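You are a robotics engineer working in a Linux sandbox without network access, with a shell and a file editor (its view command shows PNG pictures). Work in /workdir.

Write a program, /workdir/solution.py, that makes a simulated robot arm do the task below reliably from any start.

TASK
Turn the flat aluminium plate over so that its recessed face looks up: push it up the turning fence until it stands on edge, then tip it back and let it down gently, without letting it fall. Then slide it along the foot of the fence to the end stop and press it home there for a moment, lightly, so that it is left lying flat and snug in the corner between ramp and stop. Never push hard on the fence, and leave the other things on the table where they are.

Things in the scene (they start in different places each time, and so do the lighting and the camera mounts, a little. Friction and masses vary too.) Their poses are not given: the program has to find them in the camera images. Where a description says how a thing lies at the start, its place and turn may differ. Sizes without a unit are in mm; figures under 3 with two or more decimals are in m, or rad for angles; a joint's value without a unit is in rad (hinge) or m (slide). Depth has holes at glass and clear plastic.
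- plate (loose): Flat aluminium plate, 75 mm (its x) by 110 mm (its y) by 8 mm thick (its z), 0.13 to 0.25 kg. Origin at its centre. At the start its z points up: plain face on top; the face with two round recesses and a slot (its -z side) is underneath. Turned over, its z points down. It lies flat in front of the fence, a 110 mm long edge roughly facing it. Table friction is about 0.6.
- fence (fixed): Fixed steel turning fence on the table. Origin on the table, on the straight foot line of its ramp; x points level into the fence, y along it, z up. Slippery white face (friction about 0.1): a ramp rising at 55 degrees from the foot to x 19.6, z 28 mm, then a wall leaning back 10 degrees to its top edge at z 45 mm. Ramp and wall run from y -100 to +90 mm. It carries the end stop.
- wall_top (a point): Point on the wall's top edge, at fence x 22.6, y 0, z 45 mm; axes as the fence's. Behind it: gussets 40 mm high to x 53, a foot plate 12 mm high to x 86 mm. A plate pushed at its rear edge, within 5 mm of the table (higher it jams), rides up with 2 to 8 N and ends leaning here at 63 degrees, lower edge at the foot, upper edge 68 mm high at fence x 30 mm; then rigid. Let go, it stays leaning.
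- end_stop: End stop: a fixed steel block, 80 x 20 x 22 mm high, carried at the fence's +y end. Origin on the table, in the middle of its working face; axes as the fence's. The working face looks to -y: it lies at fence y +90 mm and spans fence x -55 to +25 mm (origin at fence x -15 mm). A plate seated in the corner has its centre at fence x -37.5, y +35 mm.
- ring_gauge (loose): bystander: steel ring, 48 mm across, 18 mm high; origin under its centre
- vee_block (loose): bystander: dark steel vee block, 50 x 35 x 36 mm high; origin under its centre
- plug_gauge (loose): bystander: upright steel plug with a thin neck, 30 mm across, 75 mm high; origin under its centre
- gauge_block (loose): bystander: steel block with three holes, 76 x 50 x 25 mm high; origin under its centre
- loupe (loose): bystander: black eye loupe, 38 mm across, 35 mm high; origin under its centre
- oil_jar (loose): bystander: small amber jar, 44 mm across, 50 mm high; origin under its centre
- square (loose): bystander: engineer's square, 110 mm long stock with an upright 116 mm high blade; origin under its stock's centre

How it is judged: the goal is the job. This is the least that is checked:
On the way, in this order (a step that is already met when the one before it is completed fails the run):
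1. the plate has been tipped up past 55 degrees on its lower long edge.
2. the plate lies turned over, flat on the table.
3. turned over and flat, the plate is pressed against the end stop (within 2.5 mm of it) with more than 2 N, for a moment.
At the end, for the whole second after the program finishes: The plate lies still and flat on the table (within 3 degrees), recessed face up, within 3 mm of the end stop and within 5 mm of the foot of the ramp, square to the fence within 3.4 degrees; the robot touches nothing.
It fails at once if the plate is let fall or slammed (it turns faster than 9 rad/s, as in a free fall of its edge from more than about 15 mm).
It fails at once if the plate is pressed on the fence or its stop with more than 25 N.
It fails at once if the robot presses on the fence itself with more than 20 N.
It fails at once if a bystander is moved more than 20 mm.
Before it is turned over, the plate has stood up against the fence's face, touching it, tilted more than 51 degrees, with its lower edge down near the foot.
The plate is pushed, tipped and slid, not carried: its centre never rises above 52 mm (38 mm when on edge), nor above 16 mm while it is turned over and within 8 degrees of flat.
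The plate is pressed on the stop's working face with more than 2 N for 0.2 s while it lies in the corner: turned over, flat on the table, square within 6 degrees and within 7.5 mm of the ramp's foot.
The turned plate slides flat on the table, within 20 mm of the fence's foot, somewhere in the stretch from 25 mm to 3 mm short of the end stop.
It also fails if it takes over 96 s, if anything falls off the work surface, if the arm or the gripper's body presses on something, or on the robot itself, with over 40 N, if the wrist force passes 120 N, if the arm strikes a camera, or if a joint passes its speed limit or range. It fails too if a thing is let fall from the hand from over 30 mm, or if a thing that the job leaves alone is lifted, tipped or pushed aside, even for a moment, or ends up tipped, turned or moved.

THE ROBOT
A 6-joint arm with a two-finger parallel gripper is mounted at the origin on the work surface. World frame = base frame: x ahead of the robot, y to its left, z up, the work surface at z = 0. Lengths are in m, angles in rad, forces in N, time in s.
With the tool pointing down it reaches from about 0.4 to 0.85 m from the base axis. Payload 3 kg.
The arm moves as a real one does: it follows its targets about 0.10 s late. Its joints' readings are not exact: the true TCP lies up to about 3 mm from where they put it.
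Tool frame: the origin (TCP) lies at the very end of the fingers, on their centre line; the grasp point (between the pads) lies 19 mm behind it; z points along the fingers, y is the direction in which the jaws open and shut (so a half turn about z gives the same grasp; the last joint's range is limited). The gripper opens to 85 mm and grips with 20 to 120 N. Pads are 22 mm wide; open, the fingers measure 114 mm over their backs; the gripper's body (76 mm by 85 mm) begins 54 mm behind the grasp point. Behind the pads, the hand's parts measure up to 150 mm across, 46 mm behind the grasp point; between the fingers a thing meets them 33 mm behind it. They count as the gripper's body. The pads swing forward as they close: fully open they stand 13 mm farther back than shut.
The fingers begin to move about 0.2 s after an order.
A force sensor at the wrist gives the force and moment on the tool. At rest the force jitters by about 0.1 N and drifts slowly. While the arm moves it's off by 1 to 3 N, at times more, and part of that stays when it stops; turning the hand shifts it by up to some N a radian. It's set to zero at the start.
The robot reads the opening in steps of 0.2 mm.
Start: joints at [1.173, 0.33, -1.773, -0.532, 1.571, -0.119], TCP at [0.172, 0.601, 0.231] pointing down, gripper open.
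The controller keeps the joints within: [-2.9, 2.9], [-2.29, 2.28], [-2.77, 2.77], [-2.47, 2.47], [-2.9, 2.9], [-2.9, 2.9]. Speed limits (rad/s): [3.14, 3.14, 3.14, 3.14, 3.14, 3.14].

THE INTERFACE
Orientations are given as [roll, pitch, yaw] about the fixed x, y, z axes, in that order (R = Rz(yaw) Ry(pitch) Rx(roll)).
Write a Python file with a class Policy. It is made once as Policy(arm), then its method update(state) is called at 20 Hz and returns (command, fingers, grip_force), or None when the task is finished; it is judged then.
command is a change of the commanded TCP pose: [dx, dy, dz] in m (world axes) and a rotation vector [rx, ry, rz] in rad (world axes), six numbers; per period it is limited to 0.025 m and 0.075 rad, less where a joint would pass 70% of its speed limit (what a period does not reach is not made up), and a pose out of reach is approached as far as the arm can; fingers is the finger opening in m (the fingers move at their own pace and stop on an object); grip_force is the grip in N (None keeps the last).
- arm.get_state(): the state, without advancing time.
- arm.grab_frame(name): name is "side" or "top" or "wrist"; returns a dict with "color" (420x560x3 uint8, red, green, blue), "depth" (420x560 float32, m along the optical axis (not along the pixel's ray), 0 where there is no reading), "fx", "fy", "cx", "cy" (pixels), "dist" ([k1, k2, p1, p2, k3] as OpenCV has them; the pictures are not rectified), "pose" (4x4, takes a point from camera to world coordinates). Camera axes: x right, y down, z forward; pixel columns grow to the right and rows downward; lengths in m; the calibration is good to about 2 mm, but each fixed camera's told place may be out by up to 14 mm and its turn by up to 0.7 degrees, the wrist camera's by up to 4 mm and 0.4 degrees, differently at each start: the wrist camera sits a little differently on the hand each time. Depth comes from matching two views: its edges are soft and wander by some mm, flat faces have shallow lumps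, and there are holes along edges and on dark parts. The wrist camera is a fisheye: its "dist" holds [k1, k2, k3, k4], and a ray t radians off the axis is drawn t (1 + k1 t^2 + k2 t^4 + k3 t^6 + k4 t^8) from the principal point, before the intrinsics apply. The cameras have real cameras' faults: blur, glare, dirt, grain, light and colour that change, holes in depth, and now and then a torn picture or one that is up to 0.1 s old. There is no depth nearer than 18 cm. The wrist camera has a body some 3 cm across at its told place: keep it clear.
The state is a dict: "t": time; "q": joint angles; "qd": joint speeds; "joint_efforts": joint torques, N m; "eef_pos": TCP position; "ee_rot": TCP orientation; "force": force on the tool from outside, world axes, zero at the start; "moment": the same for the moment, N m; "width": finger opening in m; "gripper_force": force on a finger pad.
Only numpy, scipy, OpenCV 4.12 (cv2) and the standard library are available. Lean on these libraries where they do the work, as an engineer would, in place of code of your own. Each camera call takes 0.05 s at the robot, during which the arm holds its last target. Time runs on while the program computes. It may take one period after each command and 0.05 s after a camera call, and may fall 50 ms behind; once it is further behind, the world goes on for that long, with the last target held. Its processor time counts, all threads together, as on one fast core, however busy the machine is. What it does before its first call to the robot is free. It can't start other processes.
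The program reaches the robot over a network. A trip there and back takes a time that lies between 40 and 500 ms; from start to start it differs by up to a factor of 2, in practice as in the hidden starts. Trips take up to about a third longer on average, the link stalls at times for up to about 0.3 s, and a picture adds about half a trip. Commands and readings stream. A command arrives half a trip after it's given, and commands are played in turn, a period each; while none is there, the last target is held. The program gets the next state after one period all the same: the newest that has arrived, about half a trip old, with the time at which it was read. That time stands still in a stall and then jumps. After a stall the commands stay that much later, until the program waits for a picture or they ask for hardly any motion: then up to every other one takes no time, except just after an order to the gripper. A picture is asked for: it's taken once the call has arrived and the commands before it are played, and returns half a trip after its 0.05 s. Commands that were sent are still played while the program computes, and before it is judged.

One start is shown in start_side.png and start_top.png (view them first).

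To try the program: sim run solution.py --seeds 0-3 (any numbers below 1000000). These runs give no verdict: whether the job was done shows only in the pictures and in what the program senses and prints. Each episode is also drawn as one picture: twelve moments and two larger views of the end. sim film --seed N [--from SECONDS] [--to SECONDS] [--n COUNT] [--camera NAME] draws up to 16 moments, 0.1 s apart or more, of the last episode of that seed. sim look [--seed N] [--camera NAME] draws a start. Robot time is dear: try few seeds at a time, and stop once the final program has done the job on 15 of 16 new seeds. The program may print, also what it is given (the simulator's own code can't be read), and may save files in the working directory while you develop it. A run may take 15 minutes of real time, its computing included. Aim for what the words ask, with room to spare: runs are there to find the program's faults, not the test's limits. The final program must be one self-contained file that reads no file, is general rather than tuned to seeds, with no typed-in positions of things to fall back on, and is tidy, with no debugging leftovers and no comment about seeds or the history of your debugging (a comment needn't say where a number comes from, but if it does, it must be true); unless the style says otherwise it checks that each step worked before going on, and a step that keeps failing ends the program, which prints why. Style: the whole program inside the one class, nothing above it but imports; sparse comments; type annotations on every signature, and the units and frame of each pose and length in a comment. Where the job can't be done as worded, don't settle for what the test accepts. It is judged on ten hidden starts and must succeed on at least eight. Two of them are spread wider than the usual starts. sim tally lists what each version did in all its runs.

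View /workdir/start_side.png

View /workdir/start_top.png

```bash
cd /workdir; ls -la; sim --help; sim run --help; sim film --help; sim look --help; nproc; python3 -c "import matplotlib; print(matplotlib.__version__)"; python3 -V
```

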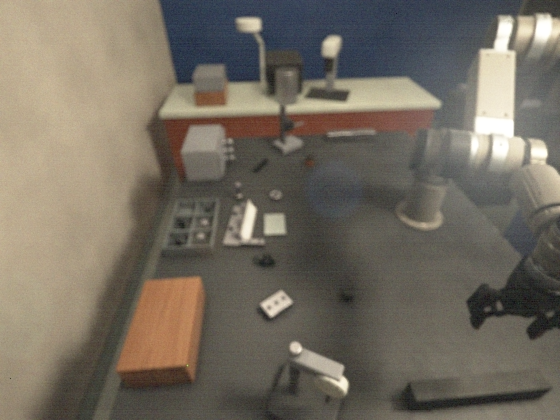

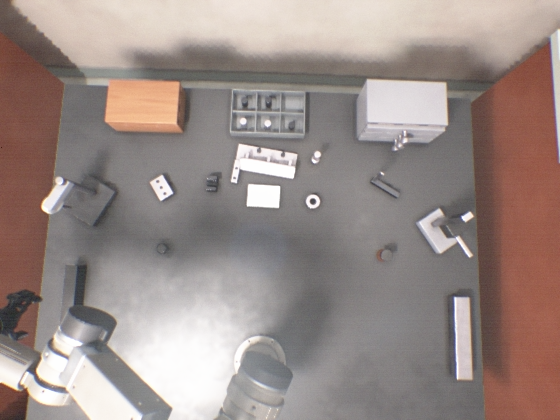

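```text
total 680
drwxr-xr-x  3 agent agent   4096 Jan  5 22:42 .
drwxr-xr-x 23 root  root    4096 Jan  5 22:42 ..
drwxr-xr-x  2 agent agent   4096 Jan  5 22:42 pics
-rw-r--r--  1 agent agent 363248 Jan  1  1970 start_side.png
-rw-r--r--  1 agent agent 315988 Jan  1  1970 start_top.png
usage: sim [-h] {run,look,film,tally} ...

positional arguments:
  {run,look,film,tally}

options:
  -h, --help            show this help message and exit
usage: sim run [-h] [--seeds SEEDS] [--film] program

positional arguments:
  program

options:
  -h, --help     show this help message and exit
  --seeds SEEDS
  --film
usage: sim film [-h] [--seed SEED] [--from START] [--to STOP] [--n N]
                [--camera CAMERA]

options:
  -h, --help       show this help message and exit
  --seed SEED
  --from START
  --to STOP
  --n N
  --camera CAMERA
usage: sim look [-h] [--seed SEED] [--camera CAMERA]

options:
  -h, --help       show this help message and exit
  --seed SEED
  --camera CAMERA
4
Python 3.13.15
Traceback (most recent call last):
  File "<string>", line 1, in <module>
    import matplotlib; print(matplotlib.__version__)
    ^^^^^^^^^^^^^^^^^
ModuleNotFoundError: No module named 'matplotlib'
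```

```bash
cd /workdir; mkdir -p d; cat > probe.py <<'E'
import numpy as np, pickle, time
from scipy.spatial.transform import Rotation as R
class Policy:
    def __init__(s, arm):
        s.arm=arm; s.g=s.run(); s.st=arm.get_state()
    def update(s,st):
        s.st=st
        return next(s.g,None)
    def run(s):
        np.set_printoptions(precision=4,suppress=True)
        print(s.st)
        fr={n:s.arm.grab_frame(n) for n in ['top','side','wrist']}
        for n,f in fr.items(): print(n,{k:v for k,v in f.items() if k not in('color','depth')})
        T=np.eye(4);T[:3,:3]=R.from_euler('xyz',s.st['ee_rot']).as_matrix();T[:3,3]=s.st['eef_pos']
        print(T, np.linalg.inv(T)@fr['wrist']['pose'])
        p=np.array(s.st['eef_pos'])
        for k,g in enumerate([[0.3,0.5,0.33],[0.52,0.0,0.3],[0.52,0,0.15]]):
            g=np.array(g); n=40
            for i in range(n): yield (list((g-p)/n)+[0,0,0],0.085 if k<2 else 0,40)
            p=g
            for i in range(15): yield ([0]*6,0.085 if k<2 else 0,40)
            t=s.st['t']
            fr['w%d'%k]=s.arm.grab_frame('wrist'); fr['s%d'%k]=s.st
            print(t,s.arm.get_state()['t'],s.st)
        fr['side2']=s.arm.grab_frame('side')
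        pickle.dump(fr,open('d/probe_%d.pkl'%(time.time()*10%1e6),'wb'))
E
time sim run probe.py --seeds 0; ls d pics
```

```text
seed 0: ran (10.58 s)
  peaks (forces smoothed over 0.04 s; joint_speed as a share of its limit): {'wrist_N': 2.95, 'joint_speed': 0.18}
  printed:
    {'t': 0.0, 'q': array([ 1.173 ,  0.3304, -1.7732, -0.5317,  1.5708, -0.1191]), 'qd': array([ 0.0012, -0.0008, -0.0027, -0.0007, -0.0017, -0.    ]), 'joint_efforts': array([  0.0049, -49.3415,  28.0954,  -5.6417,  -0.0079,   0.0023]), 'eef_pos': array([0.1719, 0.6006, 0.2308]), 'ee_rot': array([-3.1415,  0.0011,  1.292 ]), 'force': array([0., 0., 0.]), 'moment': array([-0.0001, -0.0008,  0.0005]), 'gripper_force': 0.0, 'width': 0.085456}
    top {'fx': 342.5275, 'fy': 342.1425, 'cx': 281.66125, 'cy': 211.58249999999998, 'dist': array([-0.0517,  0.0628,  0.0005,  0.001 , -0.0213]), 'pose': array([[-0.013 , -0.9885,  0.1506,  0.349 ],
           [-0.9999,  0.0127, -0.0031, -0.0469],
           [ 0.0012, -0.1507, -0.9886,  1.1894],
           [ 0.    ,  0.    ,  0.    ,  1.    ]])}
    side {'fx': 307.7666666666667, 'fy': 307.7666666666667, 'cx': 283.56, 'cy': 205.73166666666668, 'dist': array([0., 0., 0., 0., 0.]), 'pose': array([[-0.9978,  0.0206, -0.0636,  0.5903],
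           [ 0.0629,  0.6101, -0.7898,  0.855 ],
           [ 0.0225, -0.7921, -0.61  ,  0.7467],
           [ 0.    ,  0.    ,  0.    ,  1.    ]])}
    wrist {'fx': 370.475, 'fy': 371.40833333333336, 'cx': 279.5, 'cy': 209.5, 'dist': array([ 0.37  ,  1.0895, -2.0858,  0.9109]), 'pose': array([[ 0.9611, -0.2648, -0.0786,  0.1814],
           [-0.2762, -0.9216, -0.2725,  0.6737],
           [-0.0003,  0.2836, -0.9589,  0.3723],
           [ 0.    ,  0.    ,  0.    ,  1.    ]])}
    [[ 0.2752  0.9614 -0.0005  0.1719]
     [ 0.9614 -0.2752 -0.0011  0.6006]
     [-0.0011 -0.0001 -1.      0.2308]
     [ 0.      0.      0.      1.    ]] [[-0.0011 -0.9593 -0.2825  0.0727]
     [ 1.     -0.001  -0.0004 -0.011 ]
     [ 0.0001 -0.2825  0.9593 -0.1416]
     [ 0.      0.      0.      1.    ]]
    3.1917 3.3333 {'t': 3.1917, 'q': array([ 0.9023,  0.1146, -1.7051, -0.2489,  1.5708, -0.3891]), 'qd': array([ 0.0007, -0.0014, -0.0002, -0.0006,  0.0005, -0.0008]), 'joint_efforts': array([-10.5064, -55.7933,  41.4619,   1.5735,  -0.0101,  -1.281 ]), 'eef_pos': array([0.3003, 0.5   , 0.3306]), 'ee_rot': array([-3.1416, -0.    ,  1.2915]), 'force': array([ 0.0856,  0.0538, -0.3596]), 'moment': array([-0.0055, -0.0007, -0.0165]), 'gripper_force': 0.0, 'width': 0.085064}
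    6.0833 6.2167 {'t': 6.0833, 'q': array([-0.1425, -0.0346, -1.9611, -0.3555,  1.5708, -1.4347]), 'qd': array([-0.0028,  0.0047,  0.0001, -0.0031,  0.0004,  0.0014]), 'joint_efforts': array([-15.4587,   4.2141,  41.1761, -13.2987,  -0.0303,  -1.3171]), 'eef_pos': array([0.5199, 0.0003, 0.3006]), 'ee_rot': array([-3.1413,  0.0001,  1.2922]), 'force': array([-0.0556,  0.3268, -0.2669]), 'moment': array([ 0.0117, -0.0119, -0.0036]), 'gripper_force': 0.0, 'width': 0.085064}
    8.975 9.1167 {'t': 8.975, 'q': array([-0.1427,  0.2506, -2.2312, -0.911 ,  1.5708, -1.4347]), 'qd': array([ 0.0007, -0.0006,  0.0006, -0.0008,  0.0002, -0.0005]), 'joint_efforts': array([-16.5173,  -6.5728,   3.1143, -12.5057,  -0.0636,  -1.3173]), 'eef_pos': array([0.5201, 0.0002, 0.1504]), 'ee_rot': array([-3.1415,  0.    ,  1.292 ]), 'force': array([-0.0987, -0.0289,  0.0273]), 'moment': array([ 0.0089, -0.0056, -0.0099]), 'gripper_force': 0.0, 'width': 0.0}
seed 0 drawn, picture: /workdir/pics/film_1_0.png
1 run
d:
probe_144855.pkl

pics:
film_1_0.png

real	0m11.901s
user	0m0.032s
sys	0m0.000s
```

```bash
cd /workdir; cat > v.py <<'E'
import pickle,sys,cv2,numpy as np
fr=pickle.load(open(sys.argv[1],'rb'))
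def dv(d):
    m=d>0; lo,hi=np.percentile(d[m],[2,98]); x=cv2.applyColorMap((np.clip((d-lo)/(hi-lo),0,1)*255).astype('u1'),cv2.COLORMAP_TURBO); x[~m]=0; return x
ks=sys.argv[2:]
cv2.imwrite('d/v.png',np.vstack([np.hstack([fr[k]['color'][...,::-1] for k in ks]),np.hstack([dv(fr[k]['depth']) for k in ks])]))
E
python3 v.py d/probe_144855.pkl w0 w1 w2
```

View /workdir/d/v.png

View /workdir/pics/film_1_0.png

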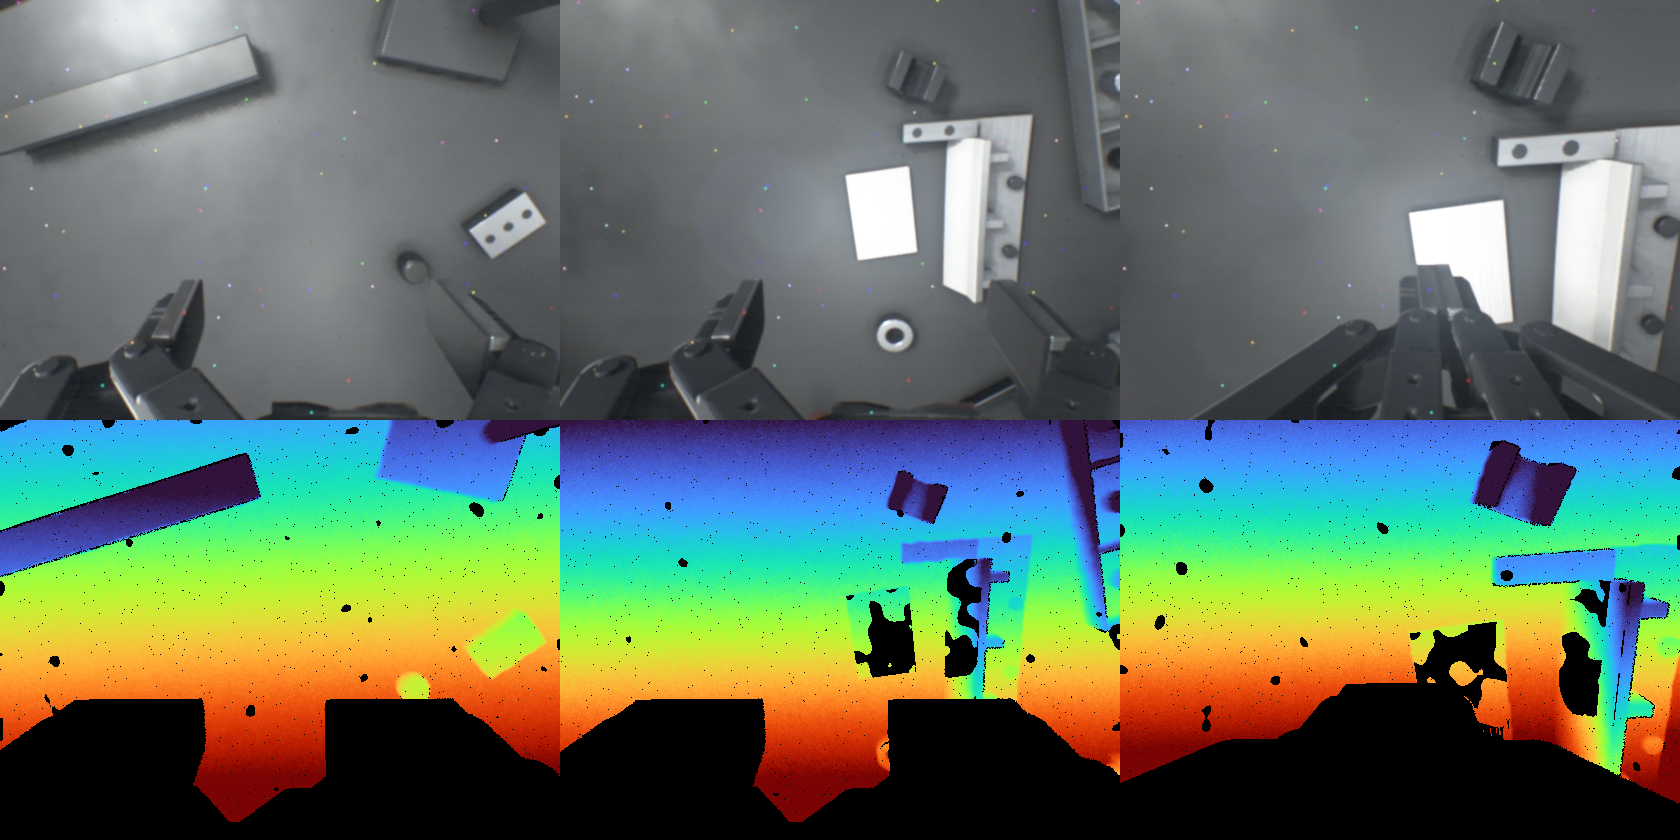

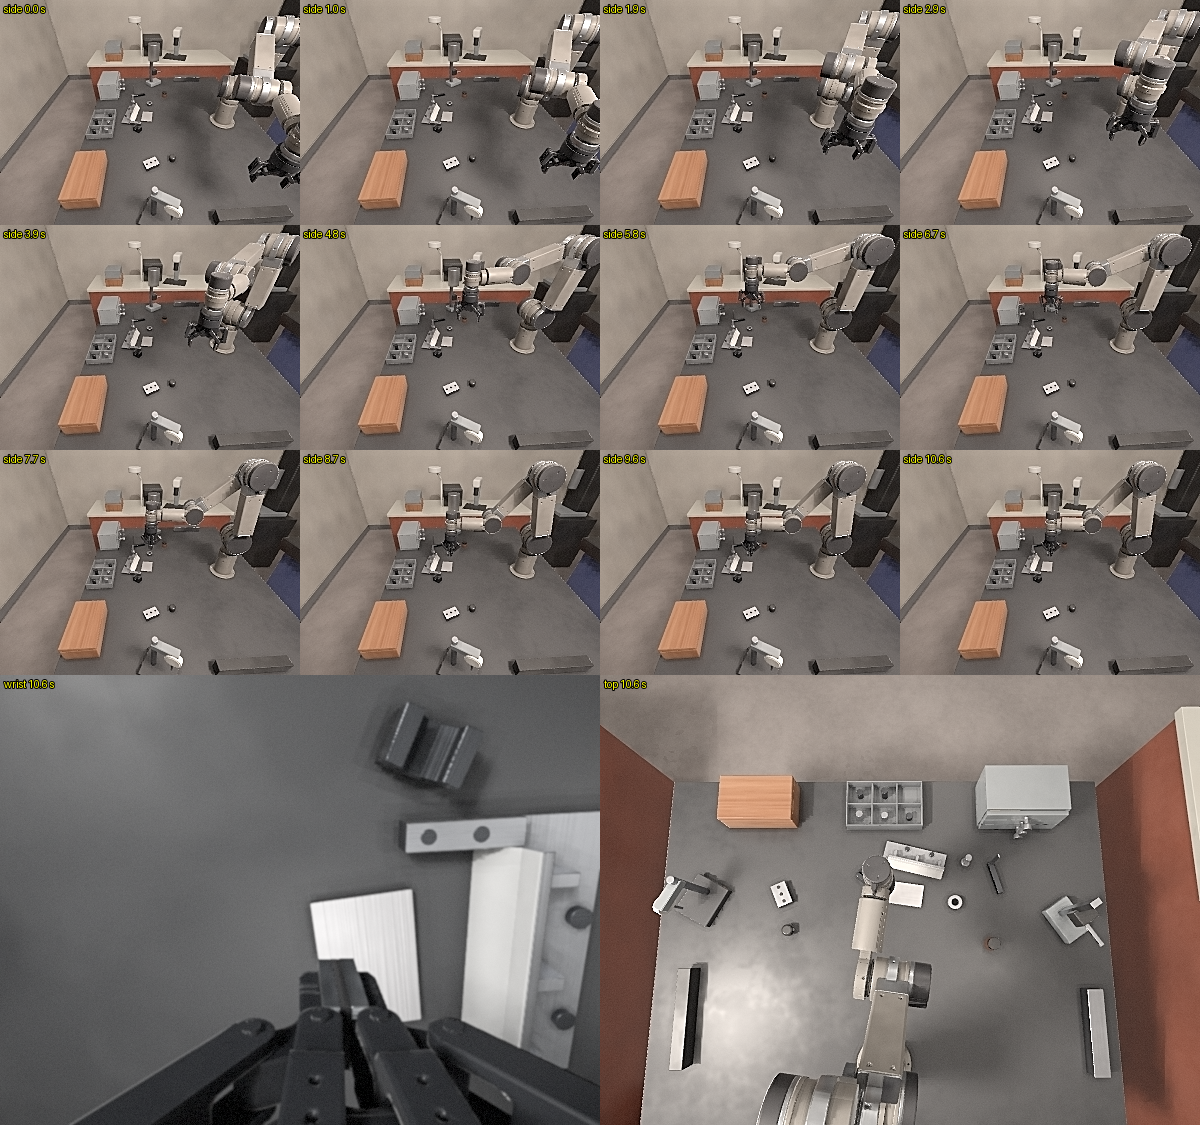

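```bash
cd /workdir; for s in 1 2 3 4 5 6 7 8 9 10 11 12; do sim look --seed $s --camera top; done; ls pics; python3 -c "
import cv2,glob,numpy as np
fs=sorted(glob.glob('pics/look*'));im=[cv2.imread(f) for f in fs];print(im[0].shape)
cv2.imwrite('d/v.png',np.vstack([np.hstack(im[i:i+3]) for i in range(0,12,3)]))"
```

View /workdir/d/v.png

```text
picture: /workdir/pics/look_1.png
picture: /workdir/pics/look_2.png
picture: /workdir/pics/look_3.png
picture: /workdir/pics/look_4.png
picture: /workdir/pics/look_5.png
picture: /workdir/pics/look_6.png
picture: /workdir/pics/look_7.png
picture: /workdir/pics/look_8.png
picture: /workdir/pics/look_9.png
picture: /workdir/pics/look_10.png
picture: /workdir/pics/look_11.png
picture: /workdir/pics/look_12.png
film_1_0.png
look_1.png
look_10.png
look_11.png
look_12.png
look_2.png
look_3.png
look_4.png
look_5.png
look_6.png
look_7.png
look_8.png
look_9.png
(420, 560, 3)
```

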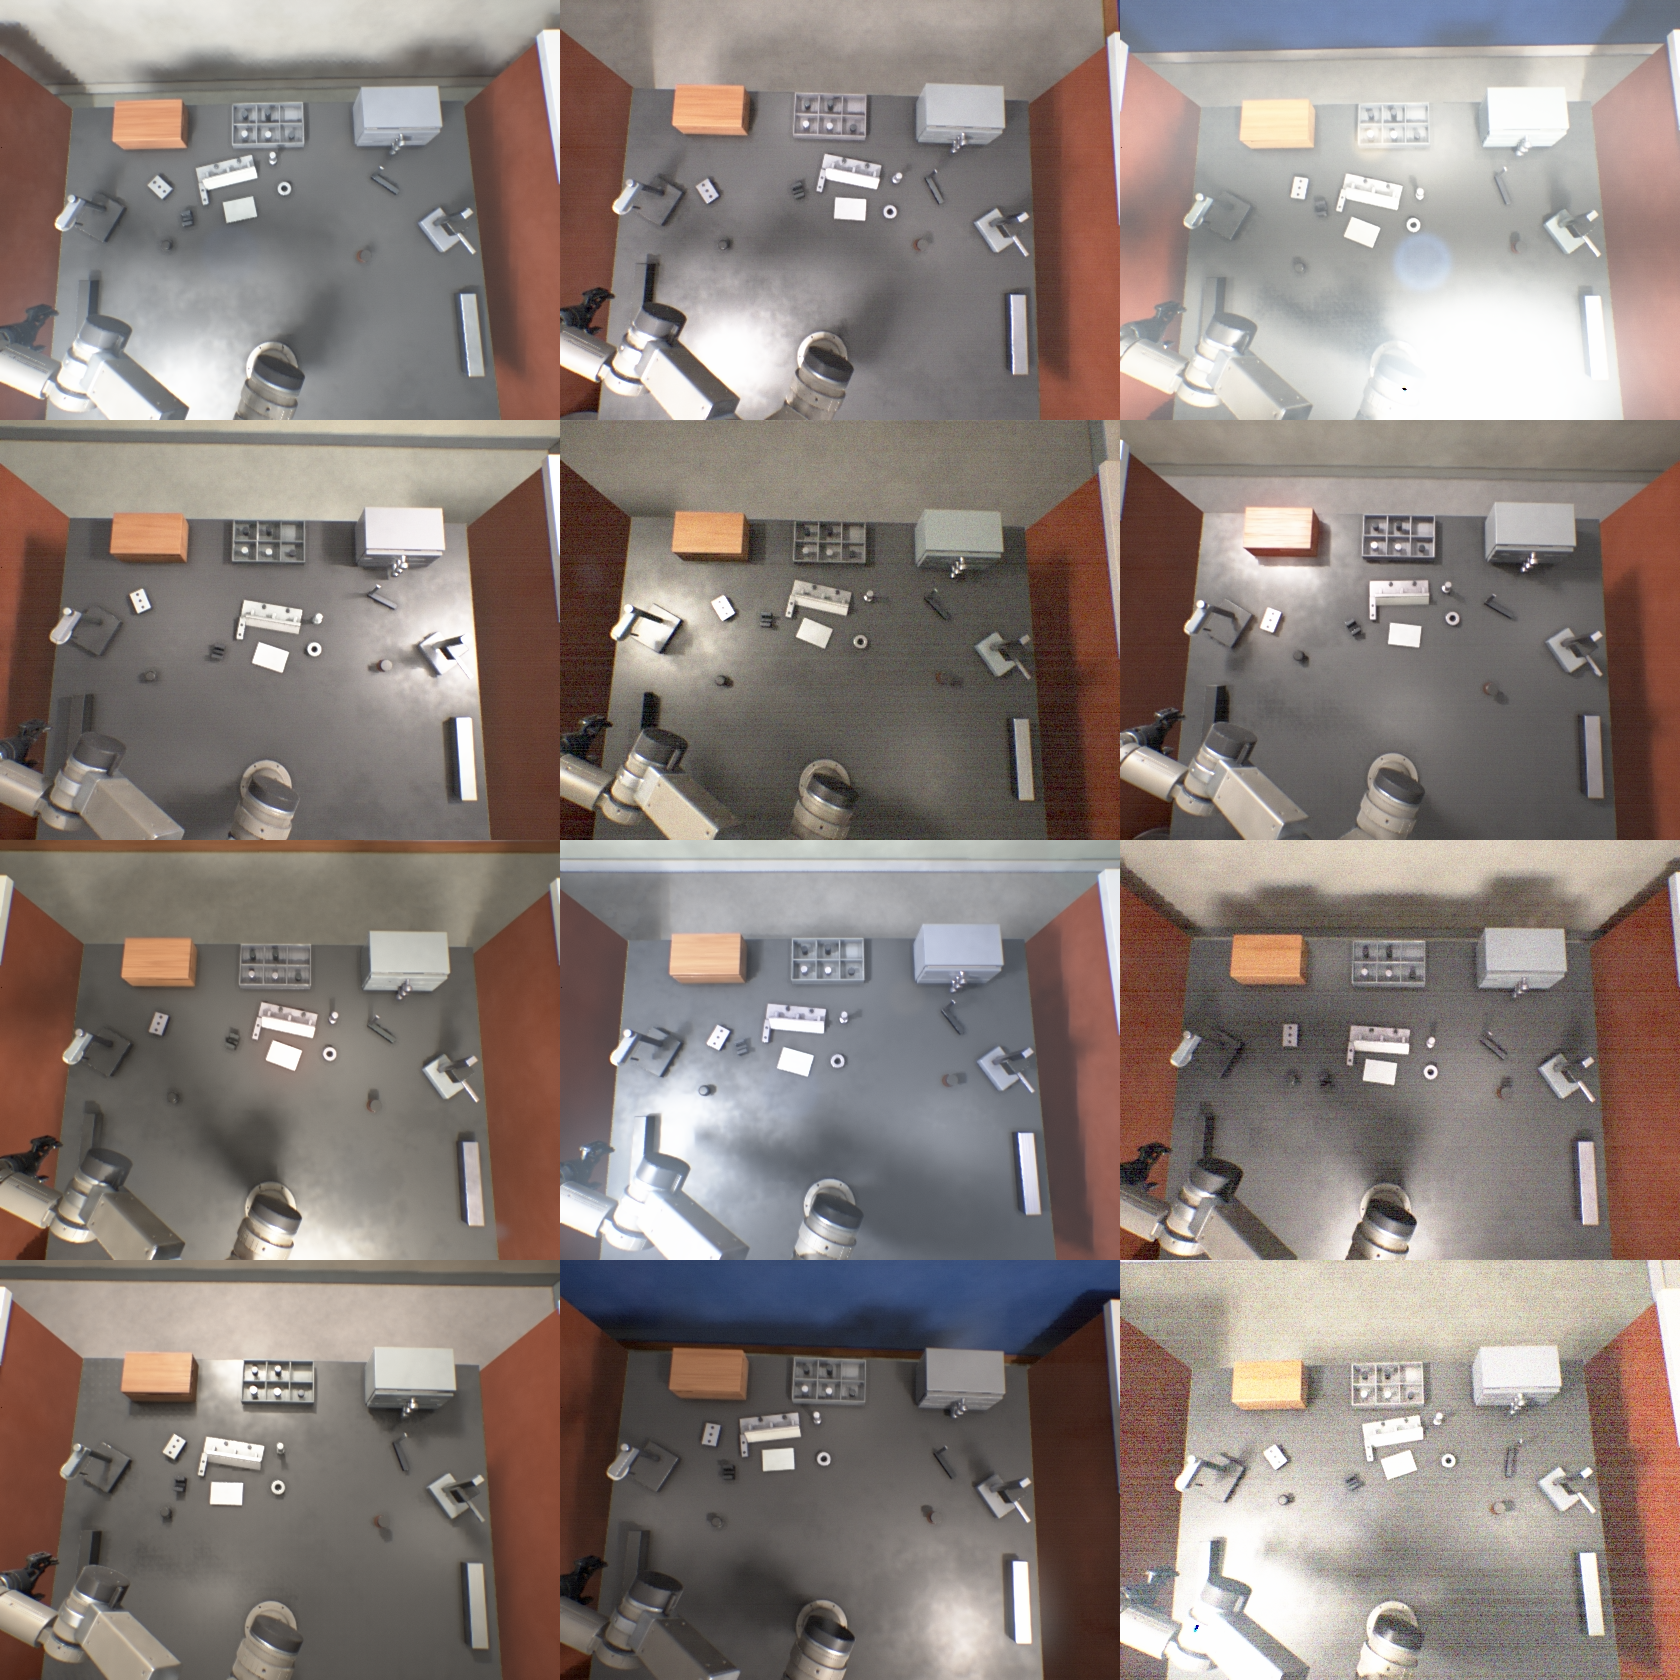

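```bash
cd /workdir; cat > m.py <<'E'
import pickle,sys,cv2,numpy as np
fr=pickle.load(open('d/probe_144855.pkl','rb'))
def cloud(f):
    K=np.array([[f['fx'],0,f['cx']],[0,f['fy'],f['cy']],[0,0,1]])
    v,u=np.nonzero(f['depth']>0); px=np.c_[u,v].astype(float)[:,None]
    n=(cv2.fisheye.undistortPoints if len(f['dist'])==4 else cv2.undistortPoints)(px,K,f['dist'])[:,0]
    P=np.c_[n,np.ones(len(n))]*f['depth'][v,u][:,None]
    return P@f['pose'][:3,:3].T+f['pose'][:3,3],f['color'][v,u]
rows=[]
for k in ['top','w1','w2']:
    P,C=cloud(fr[k]); m=(P[:,0]>.4)&(P[:,0]<.8)&(abs(P[:,1])<.2);P=P[m];C=C[m]
    A=np.c_[P[:,:2]-[.6,0],np.ones(len(P))];m=abs(P[:,2]-np.median(P[:,2]))<.01
    for i in range(5):
        c=np.linalg.lstsq(A[m],P[m,2],rcond=None)[0];r=P[:,2]-A@c;m=abs(r)<2.5*r[m].std()
    print(k,c,r[m].std())
    from scipy.spatial import cKDTree
    g=np.stack(np.meshgrid(np.linspace(.8,.4,600),np.linspace(.2,-.2,600),indexing='ij'),-1)
    d,i=cKDTree(P[:,:2]).query(g);bad=d>(.004 if k=='top' else .0015)
    a=cv2.applyColorMap((np.clip((r[i]+.005)/.055,0,1)*255).astype('u1'),cv2.COLORMAP_TURBO);a[bad]=0
    b=C[i][...,::-1].copy();b[bad]=0
    rows.append(np.vstack([a,b]))
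cv2.imwrite('d/v.png',np.hstack(rows))
E
python3 m.py
```

View /workdir/d/v.png

```text
top [-0.00019134  0.00025082  0.00328149] 0.004017111519263015
w1 [-0.00402642  0.00730011 -0.00033746] 0.0009173072823923295
w2 [-0.00421912  0.00717989 -0.00029334] 0.0007098591152610696
```

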